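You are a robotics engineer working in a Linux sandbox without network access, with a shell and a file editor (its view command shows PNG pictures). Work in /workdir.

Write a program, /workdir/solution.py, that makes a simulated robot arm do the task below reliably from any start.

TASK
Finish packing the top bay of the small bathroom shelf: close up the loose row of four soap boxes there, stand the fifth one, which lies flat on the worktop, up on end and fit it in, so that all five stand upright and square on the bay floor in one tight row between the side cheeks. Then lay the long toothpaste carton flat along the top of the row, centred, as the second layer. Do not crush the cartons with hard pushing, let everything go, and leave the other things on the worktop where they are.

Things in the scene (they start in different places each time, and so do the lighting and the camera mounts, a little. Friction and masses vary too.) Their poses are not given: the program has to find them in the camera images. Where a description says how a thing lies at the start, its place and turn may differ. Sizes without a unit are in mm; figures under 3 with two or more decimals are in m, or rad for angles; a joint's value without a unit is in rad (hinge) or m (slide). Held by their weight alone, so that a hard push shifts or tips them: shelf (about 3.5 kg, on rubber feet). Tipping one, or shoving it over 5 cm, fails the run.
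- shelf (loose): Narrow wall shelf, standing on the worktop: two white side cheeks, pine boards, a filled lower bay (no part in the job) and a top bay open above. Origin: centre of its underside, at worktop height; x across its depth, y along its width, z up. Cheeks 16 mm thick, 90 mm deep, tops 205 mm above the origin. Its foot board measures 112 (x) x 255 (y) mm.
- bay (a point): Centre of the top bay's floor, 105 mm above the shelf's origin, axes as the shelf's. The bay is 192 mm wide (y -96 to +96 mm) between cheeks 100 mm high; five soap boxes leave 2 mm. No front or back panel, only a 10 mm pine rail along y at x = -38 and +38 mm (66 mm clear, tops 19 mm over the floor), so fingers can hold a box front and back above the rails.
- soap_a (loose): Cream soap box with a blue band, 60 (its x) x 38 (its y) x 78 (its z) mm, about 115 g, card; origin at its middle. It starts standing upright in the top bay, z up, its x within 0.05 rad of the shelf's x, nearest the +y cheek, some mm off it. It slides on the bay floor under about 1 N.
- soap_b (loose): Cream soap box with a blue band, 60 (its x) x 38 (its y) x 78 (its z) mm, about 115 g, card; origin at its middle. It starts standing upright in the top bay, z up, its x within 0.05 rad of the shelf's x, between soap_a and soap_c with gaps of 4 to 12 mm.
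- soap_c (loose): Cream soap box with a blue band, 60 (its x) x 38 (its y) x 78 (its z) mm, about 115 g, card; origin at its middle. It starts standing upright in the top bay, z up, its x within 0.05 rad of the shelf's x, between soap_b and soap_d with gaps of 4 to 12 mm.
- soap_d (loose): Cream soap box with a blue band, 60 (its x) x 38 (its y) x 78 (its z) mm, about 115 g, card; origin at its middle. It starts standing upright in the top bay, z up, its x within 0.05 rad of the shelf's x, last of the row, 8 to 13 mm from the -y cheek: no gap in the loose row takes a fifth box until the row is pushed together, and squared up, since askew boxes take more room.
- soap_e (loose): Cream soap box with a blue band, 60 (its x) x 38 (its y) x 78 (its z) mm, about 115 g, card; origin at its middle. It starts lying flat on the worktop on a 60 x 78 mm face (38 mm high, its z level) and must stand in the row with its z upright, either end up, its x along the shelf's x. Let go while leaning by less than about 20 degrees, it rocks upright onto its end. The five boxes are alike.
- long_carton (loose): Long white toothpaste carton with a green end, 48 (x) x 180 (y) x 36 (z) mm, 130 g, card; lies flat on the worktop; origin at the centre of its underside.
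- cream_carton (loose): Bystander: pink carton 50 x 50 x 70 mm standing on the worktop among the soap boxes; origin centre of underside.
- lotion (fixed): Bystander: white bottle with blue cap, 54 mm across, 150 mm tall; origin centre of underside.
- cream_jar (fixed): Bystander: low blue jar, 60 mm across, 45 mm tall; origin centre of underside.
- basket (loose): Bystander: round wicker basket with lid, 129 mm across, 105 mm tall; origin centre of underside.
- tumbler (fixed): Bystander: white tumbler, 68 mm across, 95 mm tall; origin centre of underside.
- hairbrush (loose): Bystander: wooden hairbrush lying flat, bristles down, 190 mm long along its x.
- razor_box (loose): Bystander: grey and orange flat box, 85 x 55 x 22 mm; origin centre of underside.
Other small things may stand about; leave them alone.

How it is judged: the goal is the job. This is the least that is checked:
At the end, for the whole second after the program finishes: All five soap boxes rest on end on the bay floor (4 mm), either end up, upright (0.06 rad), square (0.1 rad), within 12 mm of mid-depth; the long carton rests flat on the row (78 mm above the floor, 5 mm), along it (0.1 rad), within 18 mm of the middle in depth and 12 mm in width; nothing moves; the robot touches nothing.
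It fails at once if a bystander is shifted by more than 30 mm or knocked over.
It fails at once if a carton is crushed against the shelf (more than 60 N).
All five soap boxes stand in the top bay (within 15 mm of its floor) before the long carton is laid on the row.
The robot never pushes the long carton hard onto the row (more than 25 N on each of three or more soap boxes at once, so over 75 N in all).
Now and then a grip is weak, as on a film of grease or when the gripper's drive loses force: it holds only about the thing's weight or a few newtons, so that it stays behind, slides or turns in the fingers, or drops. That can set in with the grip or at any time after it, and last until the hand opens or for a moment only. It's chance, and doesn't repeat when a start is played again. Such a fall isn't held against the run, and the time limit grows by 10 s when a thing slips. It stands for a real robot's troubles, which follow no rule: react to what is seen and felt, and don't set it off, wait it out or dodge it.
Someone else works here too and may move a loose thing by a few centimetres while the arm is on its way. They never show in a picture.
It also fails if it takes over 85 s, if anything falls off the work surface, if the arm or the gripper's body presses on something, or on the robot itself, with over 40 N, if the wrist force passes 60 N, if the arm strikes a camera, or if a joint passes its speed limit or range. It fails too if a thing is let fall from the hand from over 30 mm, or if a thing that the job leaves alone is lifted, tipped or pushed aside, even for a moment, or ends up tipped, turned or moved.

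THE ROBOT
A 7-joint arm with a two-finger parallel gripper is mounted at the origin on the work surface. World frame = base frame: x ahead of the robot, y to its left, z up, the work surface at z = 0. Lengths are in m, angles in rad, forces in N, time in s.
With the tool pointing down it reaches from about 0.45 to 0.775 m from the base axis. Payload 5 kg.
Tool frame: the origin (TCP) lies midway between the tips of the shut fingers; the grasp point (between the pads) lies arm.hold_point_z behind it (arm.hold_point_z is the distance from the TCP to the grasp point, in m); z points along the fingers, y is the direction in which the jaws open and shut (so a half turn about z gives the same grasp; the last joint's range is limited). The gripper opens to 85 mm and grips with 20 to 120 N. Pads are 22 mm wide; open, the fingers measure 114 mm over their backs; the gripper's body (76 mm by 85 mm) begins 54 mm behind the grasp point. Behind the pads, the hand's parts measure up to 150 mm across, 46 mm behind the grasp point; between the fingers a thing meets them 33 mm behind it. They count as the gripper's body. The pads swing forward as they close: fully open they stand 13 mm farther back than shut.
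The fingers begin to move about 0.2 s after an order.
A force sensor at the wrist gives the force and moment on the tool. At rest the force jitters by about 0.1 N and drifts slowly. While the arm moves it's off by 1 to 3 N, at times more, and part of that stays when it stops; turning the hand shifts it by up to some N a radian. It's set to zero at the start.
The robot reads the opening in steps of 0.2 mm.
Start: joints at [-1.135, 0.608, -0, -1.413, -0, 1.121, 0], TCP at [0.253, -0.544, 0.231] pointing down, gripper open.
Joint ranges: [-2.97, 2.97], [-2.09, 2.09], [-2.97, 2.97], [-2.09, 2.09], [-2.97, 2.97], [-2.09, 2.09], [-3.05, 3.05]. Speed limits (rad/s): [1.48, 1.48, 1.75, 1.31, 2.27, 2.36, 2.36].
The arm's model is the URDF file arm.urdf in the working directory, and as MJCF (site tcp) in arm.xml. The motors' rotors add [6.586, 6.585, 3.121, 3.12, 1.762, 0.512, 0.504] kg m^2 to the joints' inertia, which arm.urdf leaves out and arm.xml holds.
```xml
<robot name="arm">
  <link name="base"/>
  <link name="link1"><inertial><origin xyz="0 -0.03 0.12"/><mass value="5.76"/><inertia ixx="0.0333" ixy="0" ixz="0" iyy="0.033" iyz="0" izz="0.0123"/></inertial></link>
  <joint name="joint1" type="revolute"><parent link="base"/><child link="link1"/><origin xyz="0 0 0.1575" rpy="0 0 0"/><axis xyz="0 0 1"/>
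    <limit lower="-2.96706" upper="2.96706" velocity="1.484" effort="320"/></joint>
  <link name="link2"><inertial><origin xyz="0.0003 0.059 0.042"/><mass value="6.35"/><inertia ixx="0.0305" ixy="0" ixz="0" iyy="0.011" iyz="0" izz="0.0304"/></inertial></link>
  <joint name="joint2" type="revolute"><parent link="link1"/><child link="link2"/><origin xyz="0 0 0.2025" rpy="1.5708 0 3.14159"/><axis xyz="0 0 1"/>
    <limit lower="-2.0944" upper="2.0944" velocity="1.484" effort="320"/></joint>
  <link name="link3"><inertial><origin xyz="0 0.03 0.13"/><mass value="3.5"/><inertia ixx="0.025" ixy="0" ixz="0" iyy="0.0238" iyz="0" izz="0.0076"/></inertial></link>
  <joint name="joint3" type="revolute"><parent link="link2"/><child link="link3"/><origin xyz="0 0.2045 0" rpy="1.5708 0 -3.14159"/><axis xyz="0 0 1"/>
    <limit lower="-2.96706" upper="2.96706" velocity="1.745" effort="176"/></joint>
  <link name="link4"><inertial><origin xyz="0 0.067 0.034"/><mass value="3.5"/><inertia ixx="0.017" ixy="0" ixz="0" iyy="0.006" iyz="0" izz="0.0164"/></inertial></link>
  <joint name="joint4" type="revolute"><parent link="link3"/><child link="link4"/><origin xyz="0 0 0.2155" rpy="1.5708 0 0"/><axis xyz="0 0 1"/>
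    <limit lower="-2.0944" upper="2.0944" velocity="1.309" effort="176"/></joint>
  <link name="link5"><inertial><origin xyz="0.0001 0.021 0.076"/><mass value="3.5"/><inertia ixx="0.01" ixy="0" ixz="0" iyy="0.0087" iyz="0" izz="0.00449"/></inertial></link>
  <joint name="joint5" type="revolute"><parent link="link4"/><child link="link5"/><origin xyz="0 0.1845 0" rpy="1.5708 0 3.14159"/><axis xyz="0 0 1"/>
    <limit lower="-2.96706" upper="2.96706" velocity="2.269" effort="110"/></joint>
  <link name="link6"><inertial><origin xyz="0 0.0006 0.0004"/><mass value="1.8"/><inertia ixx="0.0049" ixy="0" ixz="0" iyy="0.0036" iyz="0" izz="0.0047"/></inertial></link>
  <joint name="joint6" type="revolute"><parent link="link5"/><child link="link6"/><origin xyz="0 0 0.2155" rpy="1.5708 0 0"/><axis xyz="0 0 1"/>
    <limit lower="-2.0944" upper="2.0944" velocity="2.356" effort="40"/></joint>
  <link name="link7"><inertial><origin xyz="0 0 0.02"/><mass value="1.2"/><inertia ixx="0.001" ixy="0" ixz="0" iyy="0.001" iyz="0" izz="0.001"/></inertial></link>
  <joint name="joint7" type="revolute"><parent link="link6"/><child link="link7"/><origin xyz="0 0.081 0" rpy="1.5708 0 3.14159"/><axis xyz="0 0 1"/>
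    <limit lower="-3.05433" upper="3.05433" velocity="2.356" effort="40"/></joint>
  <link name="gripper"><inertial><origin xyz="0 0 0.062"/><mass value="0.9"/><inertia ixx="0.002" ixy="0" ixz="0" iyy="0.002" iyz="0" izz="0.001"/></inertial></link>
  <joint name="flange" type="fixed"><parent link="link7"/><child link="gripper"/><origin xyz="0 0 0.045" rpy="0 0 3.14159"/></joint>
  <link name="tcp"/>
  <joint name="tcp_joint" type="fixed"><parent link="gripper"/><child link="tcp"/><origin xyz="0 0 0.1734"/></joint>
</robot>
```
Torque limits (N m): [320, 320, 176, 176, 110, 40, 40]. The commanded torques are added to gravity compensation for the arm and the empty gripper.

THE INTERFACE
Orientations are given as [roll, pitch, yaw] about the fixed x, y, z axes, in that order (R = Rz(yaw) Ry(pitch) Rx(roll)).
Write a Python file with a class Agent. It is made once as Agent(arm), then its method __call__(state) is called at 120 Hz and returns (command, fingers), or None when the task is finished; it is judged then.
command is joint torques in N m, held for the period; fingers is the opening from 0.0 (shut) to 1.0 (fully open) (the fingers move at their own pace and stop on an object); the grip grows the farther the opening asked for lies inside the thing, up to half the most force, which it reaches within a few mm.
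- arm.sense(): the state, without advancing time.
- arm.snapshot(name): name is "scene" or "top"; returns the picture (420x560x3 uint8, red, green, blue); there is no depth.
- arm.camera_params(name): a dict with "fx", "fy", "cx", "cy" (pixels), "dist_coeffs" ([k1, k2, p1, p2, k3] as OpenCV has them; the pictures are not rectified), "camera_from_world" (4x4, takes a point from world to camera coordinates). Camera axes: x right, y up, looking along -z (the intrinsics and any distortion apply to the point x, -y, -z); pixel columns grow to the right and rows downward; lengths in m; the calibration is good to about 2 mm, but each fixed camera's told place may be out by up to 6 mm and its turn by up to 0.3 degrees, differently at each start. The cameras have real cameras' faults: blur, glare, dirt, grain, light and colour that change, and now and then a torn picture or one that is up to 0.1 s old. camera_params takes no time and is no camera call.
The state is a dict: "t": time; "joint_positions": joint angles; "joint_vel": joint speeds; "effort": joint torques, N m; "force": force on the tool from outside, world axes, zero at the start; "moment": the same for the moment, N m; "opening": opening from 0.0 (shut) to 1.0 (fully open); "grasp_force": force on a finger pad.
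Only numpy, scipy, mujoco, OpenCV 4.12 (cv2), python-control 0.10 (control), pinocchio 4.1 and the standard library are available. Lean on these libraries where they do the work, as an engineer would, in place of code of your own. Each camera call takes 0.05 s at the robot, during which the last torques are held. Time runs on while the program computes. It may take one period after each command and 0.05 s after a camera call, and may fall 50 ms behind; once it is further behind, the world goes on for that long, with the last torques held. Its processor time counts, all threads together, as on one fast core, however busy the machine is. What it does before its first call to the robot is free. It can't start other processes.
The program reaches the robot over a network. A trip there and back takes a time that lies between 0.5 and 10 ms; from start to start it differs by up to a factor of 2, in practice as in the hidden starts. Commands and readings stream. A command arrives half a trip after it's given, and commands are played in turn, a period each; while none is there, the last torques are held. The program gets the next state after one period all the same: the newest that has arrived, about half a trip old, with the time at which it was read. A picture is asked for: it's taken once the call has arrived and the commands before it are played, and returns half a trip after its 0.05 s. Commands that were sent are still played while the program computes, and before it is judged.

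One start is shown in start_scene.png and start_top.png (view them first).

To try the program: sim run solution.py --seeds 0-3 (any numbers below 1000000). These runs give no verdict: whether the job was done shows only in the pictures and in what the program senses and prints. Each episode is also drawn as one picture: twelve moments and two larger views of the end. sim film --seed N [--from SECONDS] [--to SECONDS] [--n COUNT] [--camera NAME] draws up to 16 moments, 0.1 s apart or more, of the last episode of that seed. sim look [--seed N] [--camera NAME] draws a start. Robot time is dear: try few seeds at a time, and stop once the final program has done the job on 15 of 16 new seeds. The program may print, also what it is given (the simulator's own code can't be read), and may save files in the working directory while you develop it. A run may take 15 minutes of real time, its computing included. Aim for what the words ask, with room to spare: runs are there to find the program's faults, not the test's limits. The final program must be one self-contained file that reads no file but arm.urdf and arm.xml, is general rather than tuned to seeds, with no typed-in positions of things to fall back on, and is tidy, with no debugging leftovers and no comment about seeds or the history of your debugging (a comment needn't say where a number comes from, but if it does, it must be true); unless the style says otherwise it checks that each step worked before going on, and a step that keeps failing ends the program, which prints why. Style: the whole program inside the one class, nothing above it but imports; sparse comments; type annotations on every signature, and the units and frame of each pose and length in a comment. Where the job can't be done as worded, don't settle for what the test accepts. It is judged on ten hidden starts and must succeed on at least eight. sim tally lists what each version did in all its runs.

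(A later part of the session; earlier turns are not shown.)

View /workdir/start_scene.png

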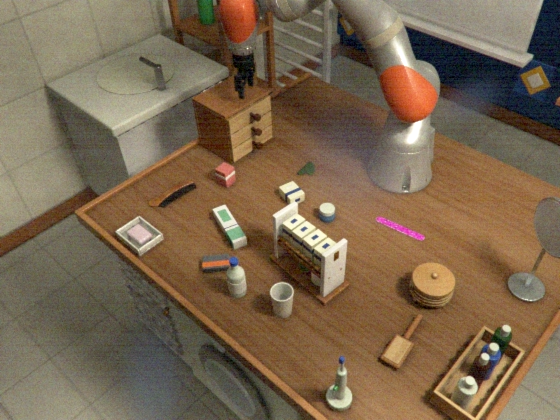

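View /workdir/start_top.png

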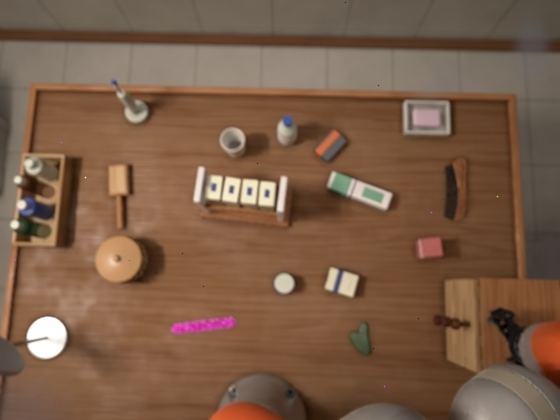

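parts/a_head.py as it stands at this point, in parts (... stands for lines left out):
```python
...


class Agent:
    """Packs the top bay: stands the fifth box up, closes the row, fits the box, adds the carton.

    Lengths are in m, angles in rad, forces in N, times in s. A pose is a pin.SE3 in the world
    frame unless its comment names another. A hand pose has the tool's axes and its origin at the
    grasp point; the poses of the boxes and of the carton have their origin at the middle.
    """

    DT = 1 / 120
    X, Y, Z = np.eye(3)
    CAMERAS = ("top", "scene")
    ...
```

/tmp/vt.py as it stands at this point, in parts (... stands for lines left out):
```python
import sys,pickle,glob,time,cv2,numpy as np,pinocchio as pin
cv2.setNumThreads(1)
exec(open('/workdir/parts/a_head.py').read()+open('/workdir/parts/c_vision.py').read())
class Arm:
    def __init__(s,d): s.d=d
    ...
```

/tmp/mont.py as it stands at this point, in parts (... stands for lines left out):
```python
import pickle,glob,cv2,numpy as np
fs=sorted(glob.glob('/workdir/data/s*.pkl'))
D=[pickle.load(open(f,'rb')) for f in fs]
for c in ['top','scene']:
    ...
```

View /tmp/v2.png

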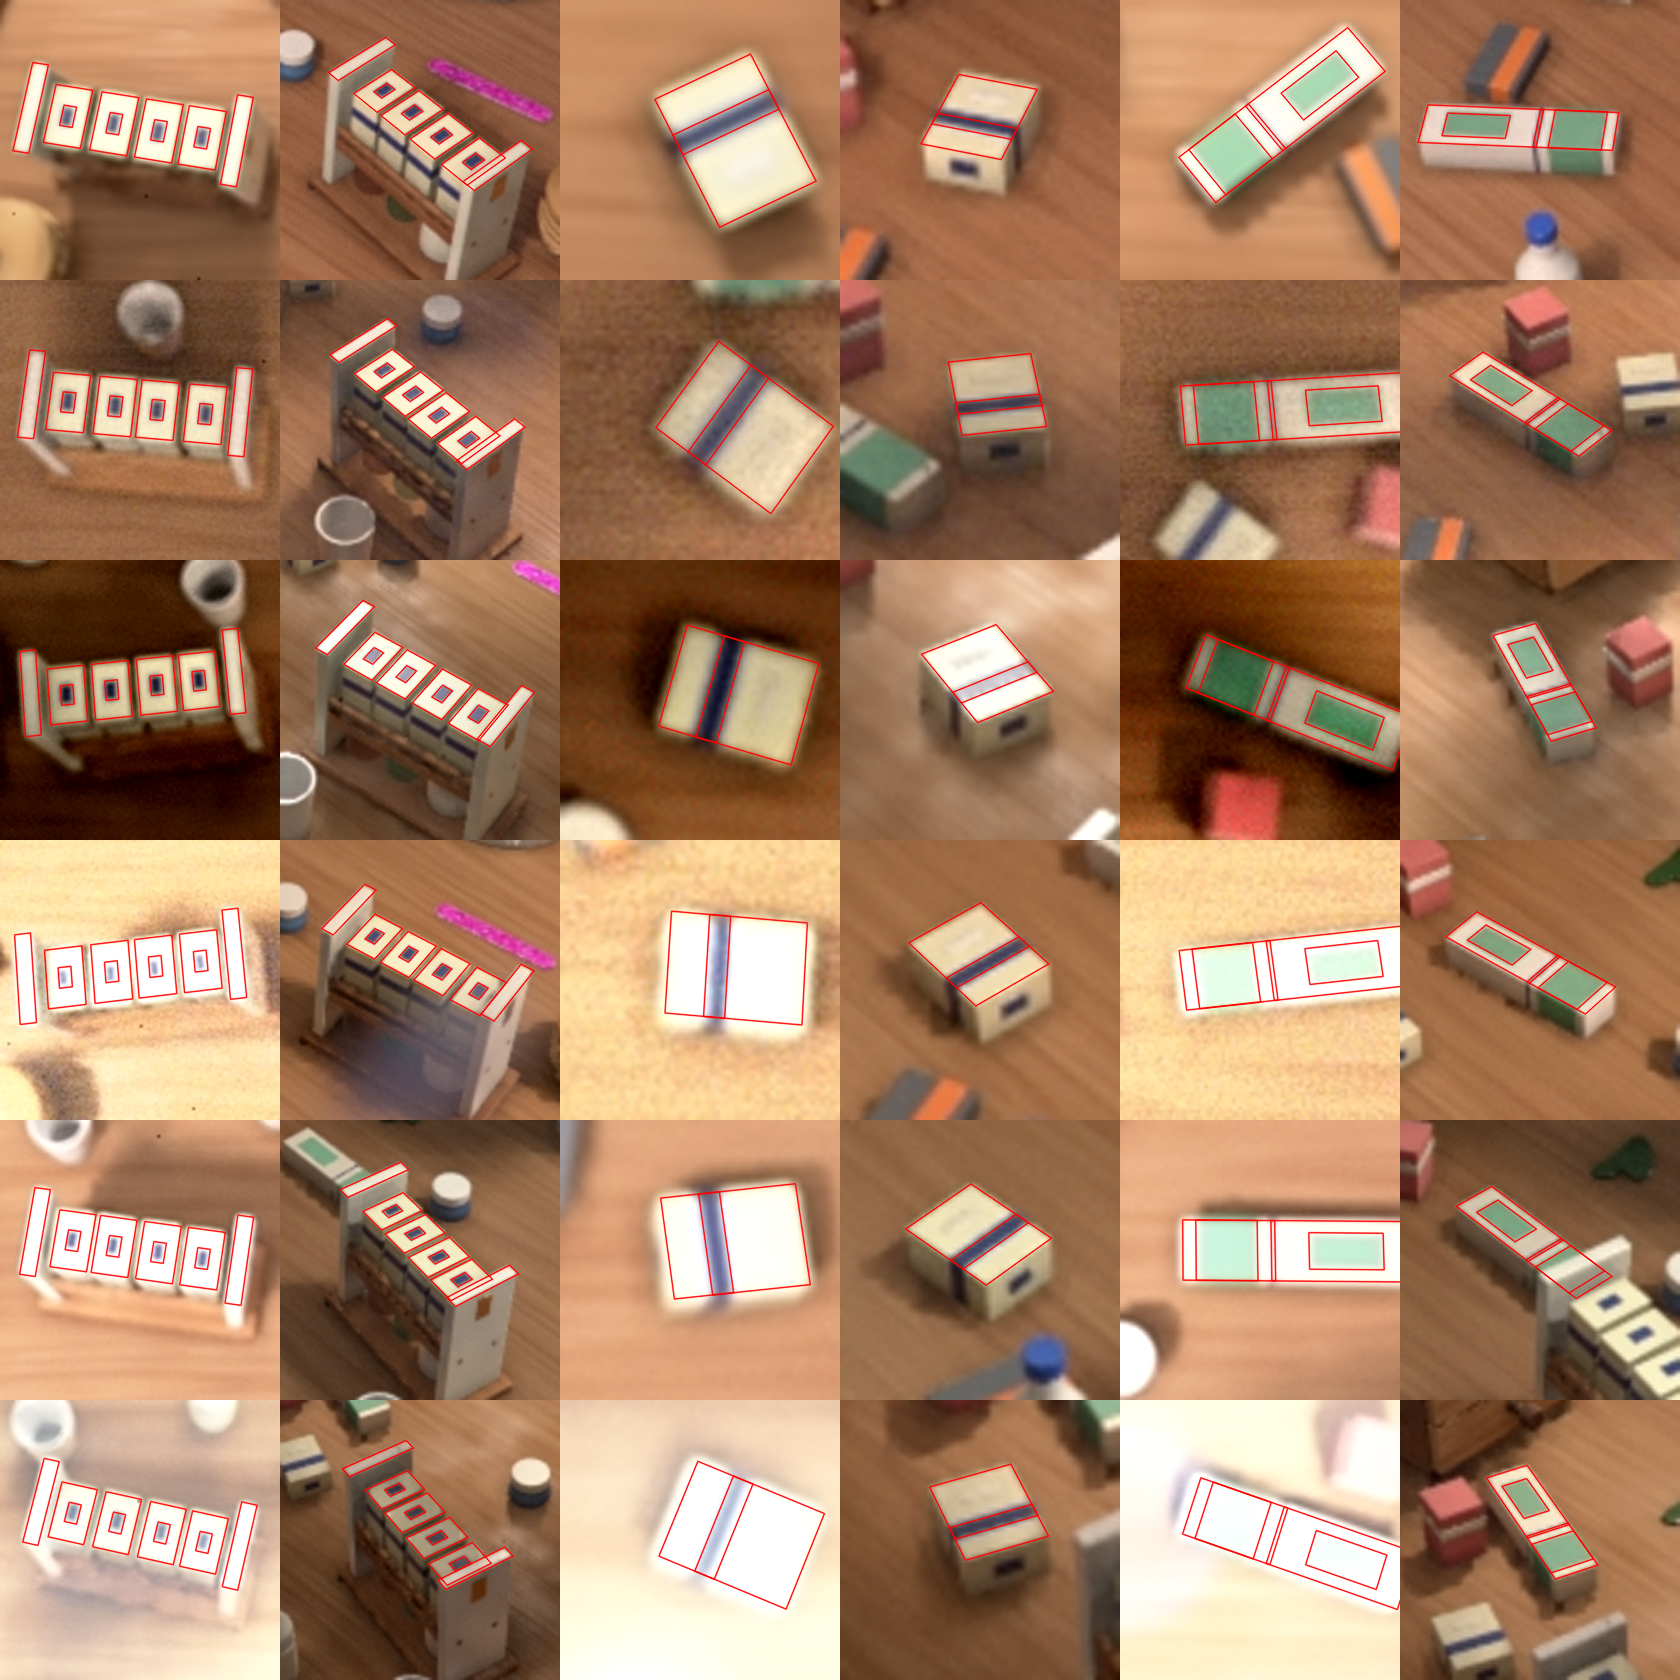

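```bash
cd /workdir; cat > parts/a_head.py <<'E'
from collections import Counter, deque
from collections.abc import Callable, Generator
from itertools import product
from typing import Any

import cv2
import numpy as np
import pinocchio as pin
from scipy.interpolate import CubicSpline


class Agent:
    """Packs the top bay: stands the fifth box up, closes the row, fits the box, adds the carton.

    Lengths are in m, angles in rad, forces in N, times in s. A pose is a pin.SE3 in the world
    frame unless its comment names another. A hand pose has the tool's axes and its origin at the
    grasp point; the poses of the boxes and of the carton have their origin at the middle.
    The job is a generator that yields one torque command per period; a step that finds a fault
    raises RuntimeError, and the job then looks at the scene again and picks the next step.
    """

    DT = 1 / 120  # s
    X, Y, Z = np.eye(3)
    CAMERAS = ("top", "scene")

    ROTORS = np.array([6.586, 6.585, 3.121, 3.12, 1.762, 0.512, 0.504])  # kg m^2
    DRAG = np.array([4.5, 4.5, 2.5, 2.5, 1.2, 0.45, 0.45])  # N m s/rad
    FREE_JOINTS = [0, 1, 3, 4, 5, 6]  # the elbow stays upright
    STROKE = 0.085  # m, between the open pads

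    SOAP = np.array([0.060, 0.038, 0.078])  # m, box frame
    CARTON = np.array([0.048, 0.180, 0.036])  # m, carton frame
    FLOOR, RAIL_TOP, ROW_TOP, CHEEK_TOP = 0.105, 0.124, 0.183, 0.205  # m, shelf z
    HALF_BAY = 0.096  # m, shelf y
    LOOSE_ROW = (0.071, 0.025, -0.021, -0.0665)  # m, shelf y of boxes with middling gaps
    TIGHT_ROW = (0.077, 0.039, 0.001, -0.037)  # m, shelf y of boxes packed to the +y cheek
    SLOT = -0.076  # m, shelf y of the fifth box
    CLEAR = 0.235  # m, world z above which nothing stands

    # Paints as log ratios to the worktop: brightness, blue over red, green over red.
    PAINT = {"cream": (0.8, 0.50, 0.36), "white": (0.8, 0.70, 0.36),
             "blue": (-0.3, 1.25, 0.42), "green": (0.35, 0.90, 0.75)}
    BLUR = {"top": 1.2, "scene": 0.7}  # pixels
    SEEN = 0.58  # least match score of a thing that is really there

    def __init__(self, arm: Any) -> None:
        cv2.setNumThreads(1)
        self.arm = arm
        self.model = pin.buildModelFromUrdf("arm.urdf")
        self.model.armature[:] = self.ROTORS
        self.model.gravity.setZero()
        self.data = self.model.createData()
        self.tcp = self.model.getFrameId("tcp")
        self._build_models()
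        self.hold_z = float(arm.hold_point_z)  # m, tool z
        self.state: dict = {}
        self.forces: deque = deque(maxlen=12)  # N, world
        self.tare = np.zeros(3)  # N, world
        self.integral = np.zeros(7)  # rad s
        self.aperture = self.STROKE  # m, asked for between the pads
        self.held: dict | None = None
        self.soap: pin.SE3 | None = None
        self.carton: pin.SE3 | None = None
        self.row_closed = self.packed = self.laid = False
        self.job = self._job()

    def __call__(self, state: dict) -> tuple[np.ndarray, float] | None:
        self.state = state
        self.forces.append(np.asarray(state["force"]))
        torque = next(self.job, None)
        if torque is None:
            return None
        return torque, float(np.clip(self.aperture / self.STROKE, 0.0, 1.0))

E
cat > parts/b_job.py <<'E'
    # ---------------------------------------------------------------- the job

    def _job(self) -> Generator:
        self.q = np.array(self.state["joint_positions"])  # rad, reference
        self.home = self._hand(self.q)
        self._read_cameras()
        faults: Counter = Counter()
        surveyed, unsure = False, False
        while not self.laid:
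            if not surveyed:
                step = self._survey
            elif unsure:
                step = self._take_stock
            elif self.packed:
                step = self._lay_carton
            elif abs(self.soap.rotation[2, 2]) < 0.7:
                step = self._stand_box_up
            elif not self.row_closed:
                step = self._close_row
            else:
                step = self._fit_box_in
            try:
                yield from step()
                surveyed, unsure = True, False
            except RuntimeError as fault:
                name = step.__name__.strip("_").replace("_", " ")
                print(f"{self.state['t']:.1f} s, {name}: {fault}")
                faults[name] += 1
                unsure = True
                if faults[name] > 3:
                    print(f"Giving up: the step '{name}' keeps failing.")
                    return
        yield from self._settle()
        print(f"{self.state['t']:.1f} s: five boxes in the row and the carton on top.")

    def _survey(self) -> Generator:
        """Finds everything, makes the cameras agree and maps what stands in the way."""
        yield from self._look()
        self._find_shelf()
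        self.soap = self._locate("soap box", self.soap_model, self.soap_rests[:1])
        self.carton = self._locate("carton", self.carton_model, [self.carton_rest])
        for model, pose in ((self.soap_model, self.soap), (self.carton_model, self.carton)):
            views = [self._refine(model, pose, (name,)) for name in self.CAMERAS]
            self._calibrate([v.translation for v in views])
        self._track_shelf()
        self.soap = self._refine(self.soap_model, self.soap, self.CAMERAS)
        self.carton = self._refine(self.carton_model, self.carton, self.CAMERAS)
        self._map_clutter()

    def _take_stock(self) -> Generator:
        """After a fault: frees the hand and finds the thing in work again."""
        if self.held is not None and self._holding():
            yield from self._put_back()
        self.held = None
        yield from self._open(self.STROKE - 0.005)
        yield from self._rise()
        try:
            yield from self._look()
            self._find_work()
        except RuntimeError:
            yield from self._travel(self.home)
            yield from self._look()
            self._find_work()

    def _find_work(self) -> None:
        self._track_shelf()
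        if self.packed:
            self.carton = self._carton_on_row()
            if self.carton is None:
                self.carton = self._locate("carton", self.carton_model, [self.carton_rest])
            self.laid = self._centred(self.carton)
        elif self.row_closed and self._slot_filled():
            self._note_packed()
        else:
            self.soap = self._locate("soap box", self.soap_model, self.soap_rests)

    def _stand_box_up(self) -> Generator:
        """Takes the lying box with the hand leaning one way, and stands it leaning the other."""
        for _ in range(3):
            yield from self._idle()
            planned = self.soap
            grasp, place, width, gap = self._plan_stand_up()
            self.aperture = width + 2 * gap
            yield from self._travel(self._shift(grasp, 0.07 * self.Z))
            yield from self._look()
            self.soap = self._locate("soap box", self.soap_model, [self._rest(planned)], planned)
            if not self._moved(planned, self.soap):
                break
        in_hand = grasp.actInv(planned)  # hand frame
        yield from self._grasp(self.soap * in_hand.inverse(), width, self.soap_model, in_hand)
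        yield from self._move([self._at_height(self._hand(self.q), 0.14),
                               self._at_height(place, 0.14), self._shift(place, 0.025 * self.Z)])
        yield from self._lower(0.025)
        stood = self._hand(self.q) * in_hand
        yield from self._open(width + 0.022)
        yield from self._move([self._shift(self._hand(self.q), 0.11 * self.Z)])
        yield from self._look()
        self.soap = self._locate("standing box", self.soap_model, [self._rest(stood)], stood)

        # The hand has put the box at a known place, which corrects both cameras.
        if not self._moved(stood, self.soap, 0.012):
            for index, name in enumerate(self.CAMERAS):
                if self._shown(self.cams[name], self.soap):
                    seen = self._refine(self.soap_model, self.soap, (name,)).translation
                    self._calibrate([seen if i == index else None for i in range(2)],
                                    stood.translation)
            self.soap = self._refine(self.soap_model, self.soap, self.CAMERAS)

    def _close_row(self) -> Generator:
        """Holds the last box square and pushes the row with it against the +y cheek."""
        depth, lift = 0.013, 0.001  # m, grasp point below the box's top; box off the floor
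        self.aperture = self.SOAP[0] + 0.02
        yield from self._hover_over_shelf(self._pose(y=self.row[3], z=self.CLEAR + 0.015))
        across, along, _ = self.shelf.rotation.T
        start = self.row[3]  # m, shelf y
        grasp = self._downward(self.shelf * self._pose(y=start, z=self.ROW_TOP - depth))
        yield from self._grasp(grasp, self.SOAP[0], give=(across, self.Z))
        yield from self._slide(self.Z, lift, 0.02, 30.0, give=(across,))
        travel = self.TIGHT_ROW[3] - start  # m, shelf y
        pushed, gone = yield from self._slide(along, travel + 0.006, 0.03, 10.0, creep=0.011,
                                              give=(across, self.Z))
        yield from self._wait(0.15)
        yield from self._slide(-along, 0.0003, 0.01, 30.0)
        yield from self._slide(-self.Z, lift, 0.02, 4.0)
        yield from self._open(self.SOAP[0] + 0.018)
        yield from self._rise()
        yield from self._look()
        self.row = np.maximum(self.row, np.array(self.TIGHT_ROW) + min(gone - travel, 0.0))
        self._track_shelf()
        if not pushed or self.row[3] < self.TIGHT_ROW[3] - 0.003:
            raise RuntimeError("the row is not tight yet")
        self.row_closed = True

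    def _fit_box_in(self) -> Generator:
        """Takes the standing box, feels for the -y cheek with it and lowers it along the cheek."""
        depth = 0.008  # m, grasp point below the box's top: keeps the knuckles above the cheek
        hang = self.SOAP[2] - depth  # m, box's bottom below the grasp point
        above = self._pose(z=self.SOAP[2] - depth)  # frame of the box's footprint
        self.aperture = self.SOAP[0] + 0.02
        for _ in range(3):
            planned = self.soap
            grasp = self._downward(self._footprint(planned) * above)
            yield from self._travel(self._shift(grasp, 0.06 * self.Z))
            yield from self._look()
            self.soap = self._locate("standing box", self.soap_model, [self._rest(planned)], planned)
            if not self._moved(planned, self.soap):
                break
        grasp = self._downward(self._footprint(self.soap) * above)
        yield from self._grasp(grasp, self.SOAP[0], self.soap_model, grasp.actInv(self.soap))

        standoff = 0.006  # m, shelf y, from the cheek
        entry = self._pose(y=self.SLOT + standoff, z=self.CLEAR + hang)  # shelf frame
        yield from self._hover_over_shelf(entry)
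        across, along, _ = self.shelf.rotation.T
        yield from self._move([self._downward(self.shelf * entry * self._pose(z=-0.018))])
        yield from self._settle()
        blocked, _ = yield from self._slide(-self.Z, self.CLEAR - 0.018 - self.ROW_TOP - 0.009,
                                            0.045, 4.0)
        if blocked:
            raise RuntimeError("the box met something above the row")
        yield from self._settle()
        touched, _ = yield from self._slide(-along, standoff + 0.007, 0.01, 2.0)
        if not touched:
            raise RuntimeError("the box did not feel the cheek")
        yield from self._slide(along, 0.0008, 0.01, 30.0)

        sidesteps = [0.003, -0.006]  # m, shelf x, tried in turn if the box lands on a rail
        nudges = [-0.0006, 0.0012]  # m, shelf y, tried in turn if it lands on its neighbour
        while True:
            height = self._hand(self.q).translation[2] - hang - self.FLOOR  # m, over the floor
            landed, gone = yield from self._slide(-self.Z, height + 0.004, 0.04, 6.0, creep=0.008,
                                                  give=(across, along))
            self._check_hold()
            height -= gone
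            if landed and height < 0.012:
                break
            if landed and height < self.RAIL_TOP - self.FLOOR + 0.01 and sidesteps:
                direction, step = across, sidesteps.pop(0)
            elif landed and height > self.SOAP[2] - 0.01 and nudges:
                direction, step = along, nudges.pop(0)
            else:
                self.row_closed = not landed
                raise RuntimeError("the box did not reach the bay's floor")
            yield from self._slide(self.Z, 0.003, 0.03, 30.0)
            yield from self._slide(direction * np.sign(step), abs(step), 0.015, 4.0)
        yield from self._open(self.SOAP[0] + 0.018)
        yield from self._rise()
        yield from self._look()
        self._track_shelf()
        if not self._slot_filled():
            raise RuntimeError("the fifth box is not seen in the row")
        self._note_packed()

    def _note_packed(self) -> None:
        self.packed, self.soap = True, None
        self.row = np.append(self.TIGHT_ROW, self.SLOT)

    def _lay_carton(self) -> Generator:
        for _ in range(3):
            yield from self._idle()
            planned = self.carton
            grasp, gap = self._plan_carton_grasp()
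            self.aperture = self.CARTON[0] + 2 * gap
            yield from self._travel(self._shift(grasp, 0.07 * self.Z))
            if planned.translation[2] > self.FLOOR:
                break
            yield from self._look()
            self.carton = self._locate("carton", self.carton_model, [self.carton_rest], planned)
            if not self._moved(planned, self.carton):
                break
        in_hand = grasp.actInv(planned)  # hand frame
        yield from self._grasp(self.carton * in_hand.inverse(), self.CARTON[0], self.carton_model,
                               in_hand)

        middle = self.CARTON[2] / 2  # m, carton z
        yield from self._hover_over_shelf(self._pose(z=self.CLEAR + 0.025 + middle), in_hand)
        height = self.CHEEK_TOP + 0.012 - self.ROW_TOP  # m, carton's underside over the row
        over = self.shelf * self._pose(z=self.ROW_TOP + height + middle)
        yield from self._move([self._carrying(over, in_hand)])
        yield from self._settle()
        along = self.shelf.rotation[:, 1]
        sidesteps = [0.006, -0.012]  # m, shelf y, tried in turn if the carton lands on a cheek
        while True:
            landed, gone = yield from self._slide(-self.Z, height + 0.006, 0.03, 4.0, creep=0.011)
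            self._check_hold()
            height -= gone
            if height < 0.016:
                break
            if not sidesteps:
                raise RuntimeError("the carton does not go between the cheeks")
            step = sidesteps.pop(0)
            height += (yield from self._slide(self.Z, 0.004, 0.03, 30.0))[1]
            yield from self._slide(along * np.sign(step), abs(step), 0.025, 4.0)
        yield from self._open(self.CARTON[0] + 0.02)
        yield from self._move([self._at_height(self._hand(self.q), self.CLEAR + 0.07)])
        yield from self._look()
        self.carton = self._carton_on_row()
        self.laid = self.carton is not None and self._centred(self.carton)
        if not self.laid:
            raise RuntimeError("the carton is not seen centred on the row")

    def _centred(self, carton: pin.SE3) -> bool:
        local = self.shelf.actInv(carton)  # shelf frame
        error = np.abs(local.translation - (0, 0, self.ROW_TOP + self.CARTON[2] / 2))  # m
        return bool(np.all(error < (0.009, 0.008, 0.005)) and abs(local.rotation[0, 1]) < 0.06)

    # ---------------------------------------------------------------- handling

    def _hover_over_shelf(self, local: pin.SE3, in_hand: pin.SE3 | None = None) -> Generator:
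        """Brings the hand, or the thing at in_hand (hand frame), to local (shelf frame)."""
        for _ in range(3):
            planned = self.shelf
            goal = planned * local
            yield from self._travel(self._downward(goal) if in_hand is None
                                    else self._carrying(goal, in_hand))
            yield from self._look()
            self._check_hold()
            self._track_shelf()
            if not self._moved(planned, self.shelf):
                return
        raise RuntimeError("the shelf does not keep still")

    def _grasp(self, grasp: pin.SE3, width: float, model: list | None = None,
               in_hand: pin.SE3 | None = None, give: tuple = ()) -> Generator:
        """Comes down on grasp and grips a thing of width (m) that will be at in_hand (hand frame)."""
        drop = 0.034  # m, world z, felt out
        yield from self._move([self._shift(grasp, drop * self.Z)])
        yield from self._settle()
        blocked, _ = yield from self._slide(-self.Z, drop, 0.06, 6.0)
        if blocked:
            raise RuntimeError("the fingers met something on the way down")
        self.aperture = width - 0.012
        widths: deque = deque(maxlen=12)
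        for tick in range(120):
            yield from self._yield_to_force(give)
            widths.append(self._width())
            if tick > 40 and np.ptp(widths) < 0.0005 and self.state["grasp_force"] > 15:
                break
        if abs(self._width() - width) > 0.004:
            raise RuntimeError(f"the grip is {1000 * self._width():.0f} mm wide")
        self.held = {"width": width, "from": self._hand(self.q), "model": model, "pose": in_hand}

    def _width(self) -> float:
        return self.state["opening"] * self.STROKE  # m, between the pads

    def _holding(self) -> bool:
        return abs(self._width() - self.held["width"]) < 0.005

    def _check_hold(self) -> None:
        if self.held is not None and not self._holding():
            raise RuntimeError("the thing slipped out of the fingers")

    def _open(self, width: float) -> Generator:
        # width: m, between the pads
        self.held, self.aperture = None, width
        for _ in range(120):
            if self._width() > min(width, self.STROKE) - 0.006:
                return
            yield self._torque(self.q)
        raise RuntimeError("the fingers do not open")

    def _lower(self, height: float) -> Generator:
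        """Lowers the held thing until it rests; height: m, world z, expected under it."""
        yield from self._settle()
        landed, _ = yield from self._slide(-self.Z, height + 0.012, 0.04, 3.0, creep=0.02)
        self._check_hold()
        if not landed:
            yield from self._slide(-self.Z, 0.008, 0.02, 3.0)

    def _put_back(self) -> Generator:
        if self.held["model"] is not None:
            yield from self._settle()
            yield from self._slide(self.Z, max(self._safe_height() - 0.02
                                               - self._hand(self.q).translation[2], 0.0), 0.1, 20.0)
            yield from self._travel(self._shift(self.held["from"], 0.035 * self.Z))
            yield from self._lower(0.035)

    # ---------------------------------------------------------------- planning

    def _downward(self, frame: pin.SE3) -> pin.SE3:
        """Hand pose at frame's origin, pointing down, with the jaws along frame's x."""
        jaw = frame.rotation[:, 0]
        return self._handier(pin.SE3(np.c_[np.cross(jaw, -self.Z), jaw, -self.Z], frame.translation))

    def _handier(self, hand: pin.SE3) -> pin.SE3:
        """Of a hand pose and its half turn about the fingers, the one nearer the present pose."""
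        options = [hand, hand * self._pose(yaw=np.pi)]
        return options[int(np.argmin([self._effort(option) for option in options]))]

    def _carrying(self, goal: pin.SE3, in_hand: pin.SE3) -> pin.SE3:
        """Hand pose that puts the thing at in_hand (hand frame) on goal, either way round."""
        options = [goal * self._pose(yaw=yaw) * in_hand.inverse() for yaw in (0.0, np.pi)]
        return options[int(np.argmin([self._effort(option) for option in options]))]

    def _effort(self, hand: pin.SE3) -> float:
        q = self._posture(hand)
        return np.inf if q is None else abs(q[6] - self.q[6]) + 2 * max(abs(q[6]) - 2.3, 0.0)

    def _plan_stand_up(self) -> tuple[pin.SE3, pin.SE3, float, float]:
        """The hand's poses at the pick and the place, the box's width and the pads' gap to it (m)."""
        box = self.soap
        level = int(abs(box.rotation[2, 1]) < 0.7)  # the box's axis that lies level, beside its z
        width, height = self.SOAP[level], self.SOAP[1 - level]
        others = [(self.carton, self.CARTON)]
        shifts = np.mgrid[-0.16:0.161:0.02, -0.16:0.161:0.02, 0:0:1j].reshape(3, -1).T  # m, world
        spots = box.translation * (1, 1, 0) + shifts  # m, world
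        reach = np.linalg.norm(spots, axis=1)
        spots = spots[(reach > 0.45) & (reach < 0.7) & (np.linalg.norm(shifts, axis=1) < 0.165)]
        scene = self.cams["scene"]
        hidden = cv2.dilate(np.uint8(self._shelf_mask(scene)), np.ones((25, 25), np.uint8))
        spot_cost = (12 * np.linalg.norm(spots - box.translation, axis=1)
                     + 6 * self._sample(hidden, scene["P"], spots + 0.05 * self.Z))
        room = np.mgrid[-0.045:0.046:0.015, -0.045:0.046:0.015, 0.008:0.05:0.02].reshape(3, -1).T
        options = []
        for end, lean in product((1, -1), (0.45, 0.62, 0.79)):
            up = end * box.rotation[:, 2]  # world; the end that will be on top
            jaw = np.cross(up, self.Z)
            fingers = -np.cos(lean) * self.Z - np.sin(lean) * up
            point = box.translation + 0.02 * up + (height / 2 - 0.015) * self.Z  # m, world
            grasp = self._handier(pin.SE3(np.c_[np.cross(jaw, fingers), jaw, fingers], point))
            pick_cost, gap = self._choose_gap(grasp, width, others)
            pick_cost += 0.3 * (end < 0) + 3 * abs(lean - 0.62)
            upright = self._turn(jaw * np.pi / 2) * self._shift(grasp, -box.translation)
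            for yaw in (0.0, -0.4, 0.4, -0.8, 0.8):
                place = self._pose(z=self.SOAP[2] / 2, yaw=yaw) * upright
                hand = self._hand_points(width + 0.022) @ place.rotation.T + place.translation
                points = np.vstack([hand[hand[:, 2] < self.CLEAR], room])
                cost = (pick_cost + spot_cost + abs(yaw)
                        + self._crowding(points + spots[:, None], others))
                options += [(cost[i], grasp, self._shift(place, spots[i]), gap)
                            for i in np.argsort(cost)[:12]]
        for i in np.argsort([option[0] for option in options]):
            _, grasp, place, gap = options[i]
            q = self._posture(grasp)
            stops = [self._at_height(grasp, 0.14), self._at_height(place, 0.14),
                     self._shift(place, -0.01 * self.Z), self._shift(place, 0.11 * self.Z)]
            if q is not None and self._route(q, stops, 0.4) is not None:
                self.plan_cost = options[i][0]
                return grasp, place, width, gap
        raise RuntimeError("there is no way to stand the box up within reach")

    def _plan_carton_grasp(self) -> tuple[pin.SE3, float]:
        """The hand's pose at the pick and the pads' gap to the carton (m)."""
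        options = []
        for offset, depth in product(np.arange(-0.04, 0.041, 0.01), (0.010, 0.002)):
            # m, carton y from the middle and z below its top
            grasp = self._downward(self.carton * self._pose(y=offset, z=self.CARTON[2] / 2 - depth))
            if self._posture(grasp) is not None:
                cost, gap = self._choose_gap(grasp, self.CARTON[0], [])
                options.append((cost + 60 * abs(offset) + 1.5 * (depth < 0.005), grasp, gap))
        if not options:
            raise RuntimeError("the carton is out of reach")
        self.plan_cost = min(option[0] for option in options)
        return options[int(np.argmin([option[0] for option in options]))][1:]

    def _choose_gap(self, grasp: pin.SE3, width: float, others: list) -> tuple[float, float]:
        """Least crowding at grasp, and the gap (m) between each pad and the thing that gives it."""
        options = []
        for gap, penalty in ((0.011, 0.0), (0.007, 1.5)):
            points = self._hand_points(width + 2 * gap) @ grasp.rotation.T + grasp.translation
            options.append((float(self._crowding(points, others)) + penalty, gap))
        return min(options)

    @staticmethod
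    def _hand_points(opening: float) -> np.ndarray:
        """Points (m, hand frame) on the outside of the hand and wrist, with a little to spare."""
        back = opening / 2 + 0.017  # m, hand y
        fingers = [(x, side * y, z) for x, side in product((-0.015, 0.0, 0.015), (-1, 1))
                   for y, z in ((back - 0.008, 0.014), (back, 0.012), (back + 0.004, 0.0),
                                (back + 0.006, -0.015), (back + 0.013, -0.03),
                                (back + 0.022, -0.042), (back + 0.02, -0.06))]
        angles = np.linspace(0, 2 * np.pi, 14, endpoint=False)
        rings = [np.c_[r * np.cos(angles), r * np.sin(angles), np.full(len(angles), -z)]
                 for r, z in ((0.048, 0.05), (0.05, 0.075), (0.05, 0.1), (0.05, 0.125),
                              (0.06, 0.15), (0.065, 0.18), (0.08, 0.22), (0.09, 0.27))]
        return np.vstack([fingers, *rings])

    def _crowding(self, points: np.ndarray, others: list) -> np.ndarray:
        """How many of points (m, world, last two axes) may lie inside something."""
        inside = np.minimum(*(self._sample(mask, matrix, points) for mask, matrix in self.clutter))
        inside = inside * (points[..., 2] < self.CLEAR - 0.04)
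        shelf = (self.shelf * self._pose(z=self.CHEEK_TOP / 2), np.array([0.12, 0.26, 0.215]))
        for pose, size in [shelf, *others]:
            local = (points - pose.translation) @ pose.rotation
            inside = inside + 2 * np.all(np.abs(local) < size / 2 + 0.005, axis=-1)
        return inside.sum(-1)

    # ---------------------------------------------------------------- motion

    def _hand(self, q: np.ndarray) -> pin.SE3:
        pin.framesForwardKinematics(self.model, self.data, q)
        return self.data.oMf[self.tcp] * pin.SE3(np.eye(3), -self.hold_z * self.Z)

    def _solve(self, hand: pin.SE3, q: np.ndarray, iterations: int = 8) -> np.ndarray | None:
        """Joint angles near q that reach hand, or None."""
        goal = hand * pin.SE3(np.eye(3), self.hold_z * self.Z)
        q = q.copy()
        for _ in range(iterations):
            jacobian = pin.computeFrameJacobian(self.model, self.data, q, self.tcp)
            error = pin.log6(pin.updateFramePlacement(self.model, self.data, self.tcp)
                             .actInv(goal)).vector
            if np.abs(error).max() < 1e-7:
                inside = np.abs(q) < self.model.upperPositionLimit - 0.025
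                return q if inside.all() else None
            step = np.linalg.lstsq(jacobian[:, self.FREE_JOINTS], error, rcond=1e-4)[0]
            q[self.FREE_JOINTS] += step * min(1.0, 0.5 / np.abs(step).max())
        return None

    def _posture(self, hand: pin.SE3) -> np.ndarray | None:
        """Joint angles that reach hand, found from an elbow-up posture that faces it."""
        q = np.array([np.arctan2(*hand.translation[1::-1]), 0.8, 0.0, -1.5, 0.0, 0.85, 0.0])
        jaw = self._hand(q).rotation.T @ hand.rotation[:, 1]
        q[6] = np.arctan2(-jaw[0], jaw[1])
        q = self._solve(hand, q, 25)
        return q if q is not None and q[5] > 0 and q[3] < 0 else None

    def _route(self, q: np.ndarray, stops: list, wrist_bend: float = 0.15) -> list | None:
        """Joint paths of the straight legs through stops, or None if the arm cannot follow them."""
        legs = []
        for stop in stops:
            start = self._hand(q)
            shift = stop.translation - start.translation  # m, world
            spin = pin.log3(stop.rotation @ start.rotation.T)  # rad, world
            count = 4 + int(np.linalg.norm(shift) / 0.04 + np.linalg.norm(spin) / 0.15)
            path = [q]
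            for s in np.linspace(0, 1, count + 1)[1:]:
                q = self._solve(pin.SE3(pin.exp3(s * spin) @ start.rotation,
                                        start.translation + s * shift), q)
                if q is None or q[5] < wrist_bend:
                    return None
                path.append(q)
            legs.append((np.array(path), np.linalg.norm(shift)))
        return legs

    def _torque(self, q: np.ndarray, speed: np.ndarray | None = None,
                acceleration: np.ndarray | float = 0.0) -> np.ndarray:
        """Computed-torque PID to the reference q; the readings lag the command by about 12 ms."""
        speed = np.zeros(7) if speed is None else speed
        lag, band = 0.012, 20.0  # s, rad/s
        self.q = q
        error = (q - lag * speed - self.state["joint_positions"]).clip(-0.03, 0.03)
        rate_error = speed - lag * acceleration - self.state["joint_vel"]
        self.integral = (self.integral + error * self.DT).clip(-0.002, 0.002)
        feedback = band ** 2 * (error + 5 * self.integral) + 1.6 * band * rate_error
        torque = pin.rnea(self.model, self.data, q, speed, acceleration + feedback)
        return (torque + self.DRAG * speed).clip(-self.model.effortLimit / 2,
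                                                 self.model.effortLimit / 2)

    def _wait(self, seconds: float) -> Generator:
        for _ in range(round(seconds / self.DT)):
            yield self._torque(self.q)

    def _settle(self) -> Generator:
        yield from self._wait(0.12)
        self.tare = np.mean(list(self.forces)[-8:], axis=0)

    def _idle(self) -> Generator:
        """Leaves the arm still under a steady torque, so that the program may look or think."""
        yield from self._wait(0.2 if self.held else 0.1)
        torques = []
        for _ in range(10):
            torques.append(self._torque(self.q))
            yield torques[-1]
        yield np.mean(torques, axis=0) if self.held else np.zeros(7)

    def _move(self, stops: list) -> Generator:
        """Moves through stops on minimum-jerk legs that overlap at the corners."""
        legs = self._route(self.q, stops)
        if legs is None:
            raise RuntimeError("the path is out of reach")
        timed, end, last = [], 0.0, 0.0
        for path, length in legs:
            spline = CubicSpline(np.linspace(0, 1, len(path)), path - path[0])
            slope = np.abs(spline(spline.x, 1)).max(0)
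            duration = max(1.875 * (slope / (0.68 * self.model.velocityLimit)).max(),
                           np.sqrt(5.8 * length / 2.0), np.sqrt(5.8 * slope.max() / 6.0), 0.15)
            begin = end - 0.3 * min(duration, last)
            timed.append((spline, begin, duration))
            end, last = begin + duration, duration
        origin, t, pace = self.q, 0.0, 1.0
        while t < end and pace > 0:
            slowing = -3.0 if self.held is not None and (pace < 1 or not self._holding()) else 0.0
            pace += slowing * self.DT
            t += pace * self.DT
            q, speed, acceleration = origin.copy(), np.zeros(7), np.zeros(7)
            for spline, begin, duration in timed:
                u = min(max((t - begin) / duration, 0.0), 1.0)
                s = u ** 3 * (10 - 15 * u + 6 * u * u)
                ds = 30 * (u * (1 - u)) ** 2 / duration
                dds = 60 * u * (1 - u) * (1 - 2 * u) / duration ** 2
                tangent = spline(s, 1)
                q += spline(s)
                speed += tangent * ds
                acceleration += tangent * dds + spline(s, 2) * ds * ds
            yield self._torque(q, speed * pace, acceleration * pace ** 2 + speed * slowing)
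        self._check_hold()

    def _safe_height(self) -> float:
        """World z (m) of the grasp point at which the hand and its load clear everything."""
        if self.held is None:
            return self.CLEAR + 0.015
        return self.CLEAR + (0.07 if self.held["model"] is self.soap_model else 0.04)

    def _rise(self) -> Generator:
        hand = self._hand(self.q)
        yield from self._move([self._at_height(hand, max(hand.translation[2],
                                                         self._safe_height() + 0.02))])

    def _travel(self, goal: pin.SE3) -> Generator:
        hand = self._hand(self.q)
        if np.linalg.norm((goal.translation - hand.translation)[:2]) < 0.06:
            height = max(hand.translation[2], goal.translation[2])  # m, world z
        else:
            height = max(self._safe_height(), goal.translation[2])
        stops = [self._at_height(goal, height)]
        if hand.translation[2] < height - 0.002:
            stops.insert(0, self._at_height(hand, height))
        if goal.translation[2] < height - 0.002:
            stops.append(goal)
        yield from self._move(stops)

    def _felt(self) -> np.ndarray:
        return (self.forces[-1] + self.forces[-2]) / 2 - self.tare  # N, world

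    def _yield_to_force(self, give: tuple, velocity: np.ndarray | float = 0.0) -> Generator:
        """One period at velocity (m/s, world), backing away from forces along the axes in give."""
        velocity = velocity + np.zeros(3)
        for axis in give:
            force = self._felt() @ axis
            velocity += axis * np.clip(0.0012 * (force - np.clip(force, -1.2, 1.2)), -0.015, 0.015)
        q = self._solve(self._shift(self._hand(self.q), velocity * self.DT), self.q)
        if q is None:
            raise RuntimeError("the arm is at the end of its reach")
        yield self._torque(q, (q - self.q) / self.DT)

    def _slide(self, direction: np.ndarray, distance: float, speed: float, limit: float,
               creep: float = 0.0, give: tuple = ()) -> Generator:
        """Moves along direction (world) until the opposing force passes limit (N).

        The last creep of distance (both m) is covered slowly. Returns whether it met something
        and how far (m) it went.
        """
        start = self._hand(self.q).translation @ direction  # m
        gone, rate = 0.0, 0.0
        while gone < distance - 1e-5:
            if -self._felt() @ direction > limit:
                actual = self._hand(np.asarray(self.state["joint_positions"])).translation
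                back = (actual @ direction - start - gone) * direction  # m, world
                q = self._solve(self._shift(self._hand(self.q), back), self.q)
                yield self._torque(self.q if q is None else q)
                return True, actual @ direction - start
            left = distance - gone
            rate = min(speed, rate + 0.4 * self.DT, np.sqrt(0.5 * left), left / self.DT,
                       np.sqrt(0.012 ** 2 + 0.5 * max(left - creep, 0.0)) if creep else speed)
            gone += rate * self.DT
            yield from self._yield_to_force(give, rate * direction)
        return False, gone

E
python - <<'E'
s=open('/workdir/parts/c_vision.py').read()
s=s.replace('''    @staticmethod
    def _block(''','''    def _at_height(self, pose: pin.SE3, z: float) -> pin.SE3:
        # z: m, world
        return self._shift(pose, (z - pose.translation[2]) * self.Z)

    def _footprint(self, pose: pin.SE3) -> pin.SE3:
        """Level frame on the worktop under pose, turned with pose's x, or its y if x points up."""
        axis = pose.rotation[:, int(abs(pose.rotation[2, 0]) > 0.7)]
        return self._pose(*pose.translation[:2], 0.0, np.arctan2(axis[1], axis[0]))

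    def _rest(self, box: pin.SE3) -> pin.SE3:
        """The way in which a soap box at about this pose rests, in its footprint's frame."""
        rotation = self._footprint(box).actInv(box).rotation.round()
        return pin.SE3(rotation, self.Z * (np.abs(rotation[2]) @ self.SOAP) / 2)

    @staticmethod
    def _moved(old: pin.SE3, new: pin.SE3, tolerance: float = 0.008) -> bool:
        # tolerance: m, world x and y
        return bool(np.linalg.norm((new.translation - old.translation)[:2]) > tolerance
                    or np.linalg.norm(pin.log3(new.rotation @ old.rotation.T)) > 0.12)

    @staticmethod
    def _block(''')
s=s.replace('''for x, y, z in product((-1, 1), (-1, 1), (0, 1))])
''','''for x, y, z in product((-1, 1), (-1, 1), (0, 1))])
        self.carton_rest = self._pose(z=self.CARTON[2] / 2)
        turns = (self.X * np.pi / 2, self.Y * np.pi / 2, self.X * 0.0, self.X * np.pi)
        self.soap_rests = [self._rest(self._turn(turn)) for turn in turns]
''')
a=s.index("    @staticmethod\n    def _correct_camera"); b=s.index("    @staticmethod\n    def _project")
s=s[:a].rstrip()+'''
        # Covariance of each camera's shift (m) and turn about its eye (rad), world axes.
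        self.doubt = np.diag(np.tile([0.003] * 3 + [0.0025] * 3, 2) ** 2)

    def _calibrate(self, seen: list, truth: np.ndarray | None = None) -> None:
        """Kalman update of the cameras' poses from one point of known height.

        seen: where each camera puts it, or None; truth: where it is, if known (m, world).
        """
        blocks = []
        for cam, point in zip(self.cams.values(), seen):
            ray = self.Z if point is None else point - cam["eye"]
            drift = np.c_[np.eye(2), -ray[:2] / ray[2]] @ np.c_[np.eye(3), -pin.skew(ray)]
            blocks.append(drift * (point is not None))
        if truth is None:
            h, miss = np.c_[blocks[0], -blocks[1]], (seen[1] - seen[0])[:2]
        else:
            h, miss = np.hstack(blocks), (truth - next(p for p in seen if p is not None))[:2]
        inverse = np.linalg.inv(h @ self.doubt @ h.T + 0.001 ** 2 * np.eye(2))
        if miss @ inverse @ miss > 16:
            return
        gain = self.doubt @ h.T @ inverse
        self.doubt = self.doubt - gain @ h @ self.doubt
        for cam, (shift, turn) in zip(self.cams.values(), (gain @ miss).reshape(2, 2, 3)):
            rotation = pin.exp3(turn)
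            motion = pin.SE3(rotation, cam["eye"] + shift - rotation @ cam["eye"])
            cam["P"], cam["eye"] = cam["P"] @ motion.inverse().homogeneous, cam["eye"] + shift

    def _look(self) -> Generator:
        yield from self._idle()
        for name, cam in self.cams.items():
            frames = [self.arm.snapshot(name) for _ in range(3)]
            self._develop(cam, frames, self.q)

'''+s[b:]
s=s.replace('''    def _develop(''','''    def _sample(self, image: np.ndarray, matrix: np.ndarray, points: np.ndarray) -> np.ndarray:
        # points: m, world
        pixels = (self._project(matrix, points) + 0.5).astype(int)
        return image[pixels[..., 1].clip(0, image.shape[0] - 1),
                     pixels[..., 0].clip(0, image.shape[1] - 1)]

    def _develop(''')
s=s.replace('''        u, v = self._project(cam["P"], ground).astype(int).clip(0, (559, 419)).T
        wood = np.median(image[v, u], axis=0)''','''        wood = np.median(self._sample(image, cam["P"], ground), axis=0)''')
s=s.replace("np.median(logs[v, u], axis=0)",'np.median(self._sample(logs, cam["P"], ground), axis=0)')
s=s.replace('''        pin.framesForwardKinematics(self.model, self.data, q)
        hand = self.data.oMf[self.tcp] * self._pose(z=-self.hold_z)
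''','''        hand = self._hand(q)
''')
a=s.index("    def _hidden("); b=s.index("    def _faces(")
s=s[:a].rstrip()+'''
        if self.held is not None:
            cam["arm"] |= self._outline(cam, self.held["model"], hand * self.held["pose"], 7)

    def _outline(self, cam: dict, model: list, pose: pin.SE3, grow: int) -> np.ndarray:
        """Mask of a thing in the picture, made grow pixels wider."""
        corners = np.vstack([quad[0] for quad in model]) @ pose.rotation.T + pose.translation
        mask = np.zeros(cam["image"].shape[:2], np.uint8)
        hull = cv2.convexHull(self._project(cam["P"], corners).round().astype(np.int32))
        return cv2.dilate(cv2.fillConvexPoly(mask, hull, 1), np.ones((grow, grow), np.uint8))

    def _shelf_mask(self, cam: dict) -> np.ndarray:
        return self._outline(cam, self.shelf_hull, self.shelf, 1)

    def _hidden(self, cam: dict, behind_shelf: bool) -> np.ndarray:
        return (cam["arm"] | self._shelf_mask(cam) if behind_shelf else cam["arm"]) > 0

    def _shown(self, cam: dict, box: pin.SE3) -> bool:
        outline = self._outline(cam, self.soap_model, box, 3) > 0
        return bool(self._hidden(cam, True)[outline].mean() < 0.15)

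    def _map_clutter(self) -> None:
        """Keeps, for each camera, how unlike bare worktop each pixel is (0 to 1)."""
        self.clutter = []
        for name, cam in self.cams.items():
            paint = cv2.GaussianBlur(cam["paint"], (0, 0), 0.8)
            around = cv2.medianBlur(np.uint8((paint * 60 + 128).clip(0, 255)), 71)
            odd = paint - (np.float32(around) - 127.5) / 60
            odd[..., 0] = np.maximum(odd[..., 0], 0)
            mask = (np.linalg.norm(odd * (0.5, 1.0, 1.6), axis=2) / 0.12 - 1).clip(0, 1)
            mask[cam["image"][..., 1] > 240] = 1.0
            mask[cam["arm"] > 0] = 0.5
            if name == "top":
                for model, pose in ((self.soap_model, self.soap), (self.carton_model, self.carton)):
                    mask[self._outline(cam, model, pose, 7) > 0] = 0.0
            self.clutter.append((cv2.dilate(mask, np.ones((3, 3), np.uint8)), cam["P"]))

'''+s[b:]
s=s.replace('''        self.shelf_hull = np.array([(x * 0.047, y * 0.114, z * self.CHEEK_TOP)
                                    for x, y, z in product((-1, 1), (-1, 1), (0, 1))])
''','''        self.shelf_hull = block((0, 0, self.CHEEK_TOP / 2), (0.094, 0.228, self.CHEEK_TOP), "white")
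''')
s=s.replace('''                behind_shelf: bool) -> tuple[float, pin.SE3]:''','''                behind_shelf: bool, cameras: tuple = CAMERAS) -> tuple[float, pin.SE3]:''')
s=s.replace('''        for cam in self.cams.values():
            visible''','''        for cam in (self.cams[name] for name in cameras):
            visible''')
a=s.index("    def _survey_shelf")
s=s[:a]+'''    def _search_shelf(self, parts: list, radius: float, turn: float,
                      cameras: tuple = CAMERAS) -> tuple[float, pin.SE3]:
        """Match of parts (shelf frame) within radius (m) and turn (rad) of the shelf's last pose."""
        centre = self.shelf.translation + self.Z * (self.ROW_TOP + 0.01)  # m, world
        yaws = pin.rpy.matrixToRpy(self.shelf.rotation)[2] + np.arange(-turn, turn + 0.01, 0.06)
        return self._search(parts, centre, radius, yaws, False, cameras)

    def _find_shelf(self) -> None:
        """Finds the shelf anywhere in reach and makes the two cameras agree on it."""
        self.row = np.array(self.LOOSE_ROW)
        parts = self._shelf_parts(self._pose(), self.row)
        centre = np.array([0.55, 0.0, self.ROW_TOP + 0.01])  # m, world: middle of the arm's reach
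        score, self.shelf = self._search(parts, centre, 0.36, np.arange(-0.9, 0.91, 0.1), False)
        if score < self.SEEN - 0.15:
            raise RuntimeError("the shelf is not to be seen")
        views = [self._fit_shelf(self._search_shelf(parts, 0.021, 0.06, (name,))[1], self.row,
                                 (name,))[0] for name in self.CAMERAS]
        self._calibrate([view.act(self.Z * (self.ROW_TOP + 0.01)) for view in views])
        self._track_shelf()

    def _track_shelf(self) -> None:
        """Follows the shelf if it was moved, and updates where the boxes stand in it."""
        score, guess = self._search_shelf(self._shelf_parts(self._pose(), self.row), 0.06, 0.3)
        if score < self.SEEN - 0.15:
            raise RuntimeError("the shelf is not to be seen")
        self.shelf, self.row = self._fit_shelf(guess, self.row, self.CAMERAS)

    def _slot_filled(self) -> bool:
        """Whether the row looks more like five boxes on the floor than like four."""
        four = self._shelf_parts(self._pose(), self.row[:4])
        slot = self._pose(y=self.SLOT, z=self.FLOOR)  # shelf frame
        scores = [self._search_shelf(four + fifth, 0.006, 0.0)[0] for fifth in
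                  ([], *([(self.soap_model, slot * rest)] for rest in self.soap_rests[2:]))]
        return max(scores[1:]) > scores[0]

    def _carton_on_row(self) -> pin.SE3 | None:
        rest = self._pose(z=self.ROW_TOP) * self.carton_rest
        centre = self.shelf.translation + self.Z * (self.ROW_TOP + self.CARTON[2])  # m, world
        turns = np.arange(-0.3, 0.31, 0.06)
        yaws = pin.rpy.matrixToRpy(self.shelf.rotation)[2] + np.r_[turns, turns + np.pi]
        score, frame = self._search([(self.carton_model, rest)], centre, 0.045, yaws, False)
        if score < self.SEEN - 0.15:
            return None
        return self._refine(self.carton_model, frame * rest, self.CAMERAS)

    def _locate(self, name: str, model: list, rests: list, near: pin.SE3 | None = None) -> pin.SE3:
        """Pose of a thing on the worktop, near a former pose or else anywhere in reach.

        rests: the poses in which it may lie, in the frame of its footprint.
        """
        results = []
        for rest in rests:
            top = 2 * rest.translation[2]  # m, world z
            if near is None:
                _, guess = self._search([(model, rest)], np.array([0.5, -0.1, top]), 0.4,
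                                        np.arange(0, 2 * np.pi, np.pi / 16), True)
                radius, turns = 0.021, np.r_[-0.2:0.21:0.1, np.pi - 0.2:np.pi + 0.21:0.1]
            else:
                guess, radius, turns = self._footprint(near), 0.066, np.arange(-0.6, 0.61, 0.1)
            yaws = pin.rpy.matrixToRpy(guess.rotation)[2] + turns
            score, frame = self._search([(model, rest)], np.r_[guess.translation[:2], top], radius,
                                        yaws, True)
            results.append((score, frame * rest))
        score, pose = results[int(np.argmax([result[0] for result in results]))]
        if score < self.SEEN:
            raise RuntimeError(f"the {name} is not to be seen")
        return self._refine(model, pose, self.CAMERAS)

    def _refine(self, model: list, pose: pin.SE3, cameras: tuple) -> pin.SE3:
        """Pose slid and turned at its own height to fit the pictures."""
        frame = self._footprint(pose)
        rest = frame.actInv(pose)  # footprint's frame

        def build(p: np.ndarray) -> list:
            return [(model, frame * self._pose(p[0], p[1], 0.0, p[2]) * rest)]

        on_worktop = pose.translation[2] < self.FLOOR
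        return build(self._fit(build, [0.0015, 0.0015, 0.03], cameras, on_worktop))[0][1]
'''
open('/workdir/parts/c_vision.py','w').write(s)
E
cat parts/[abc]*.py > solution.py; rm -r parts
cat > /tmp/vt2.py <<'E'
import sys,pickle,glob,time,cv2,numpy as np,pinocchio as pin,os
os.chdir('/workdir');sys.path.insert(0,'.')
from solution import Agent
class Arm:
    hold_point_z=.0187
    def __init__(s,d): s.d=d;s.k=0
    def camera_params(s,n): return s.d[n+'_p']
    def snapshot(s,n): s.k+=1;return s.d[n][s.k%3]
def mk(d):
    a=Agent(Arm(d));a.state=d['st'];a.q=d['st']['joint_positions'].copy();a._read_cameras()
    for _ in a._survey():pass
    return a
if __name__=='__main__':
  np.set_printoptions(precision=3,suppress=True,linewidth=200);ims=[]
  for f in sorted(glob.glob('/workdir/data/s*.pkl')):
    t0=time.process_time();a=mk(pickle.load(open(f,'rb')));t1=time.process_time()
    g,p,w,gap=a._plan_stand_up();c1=a.plan_cost;t2=time.process_time();so=a.soap
    cg,cgap=a._plan_carton_grasp();t3=time.process_time()
    print(np.array([t1-t0,t2-t1,t3-t2]),round(c1,1),gap,g.rotation[:,2],p.translation-g.translation,a._posture(p),round(a.plan_cost,1),cgap,a.carton.actInv(cg).translation,[a._refine(a.carton_model,a.carton,(c,)).translation[:2] for c in a.CAMERAS])
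    row=[]
    for (m,P),c in zip(a.clutter,a.CAMERAS):
        im=a.cams[c]['image'];im=(im*min(3,120/im.mean())).clip(0,255)*.6;im[...,1]+=m*100;im=cv2.resize(im.astype('u1')[:,:,::-1],None,fx=2,fy=2)
        for h,col,o in[(g,(0,0,255),w+2*gap),(p,(255,0,0),w+.022),(cg,(255,0,255),.048+2*cgap)]:
            X=a._hand_points(o)@h.rotation.T+h.translation
            for u in a._project(P,X[X[:,2]<.12]):cv2.circle(im,(u*2).astype(int).tolist(),1,col,-1)
        row.append(im[200:720,480:1060] if c=='top' else im[180:700,220:800])
    ims.append(row)
  for k in (0,1):cv2.imwrite(f'/tmp/v{k}.png',np.vstack([np.hstack([r[k] for r in ims[i:i+3]]) for i in range(0,12,3)]))
E
OMP_NUM_THREADS=1 python /tmp/vt2.py
```

View /tmp/v0.png

```text
Traceback (most recent call last):
  File "/tmp/vt2.py", line 17, in <module>
    g,p,w,gap=a._plan_stand_up();c1=a.plan_cost;t2=time.process_time();so=a.soap
              ~~~~~~~~~~~~~~~~^^
  File "/workdir/solution.py", line 454, in _plan_stand_up
    raise RuntimeError("there is no way to stand the box up within reach")
RuntimeError: there is no way to stand the box up within reach
```

```text
The path /tmp/v0.png does not exist. Please provide a valid path.
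```

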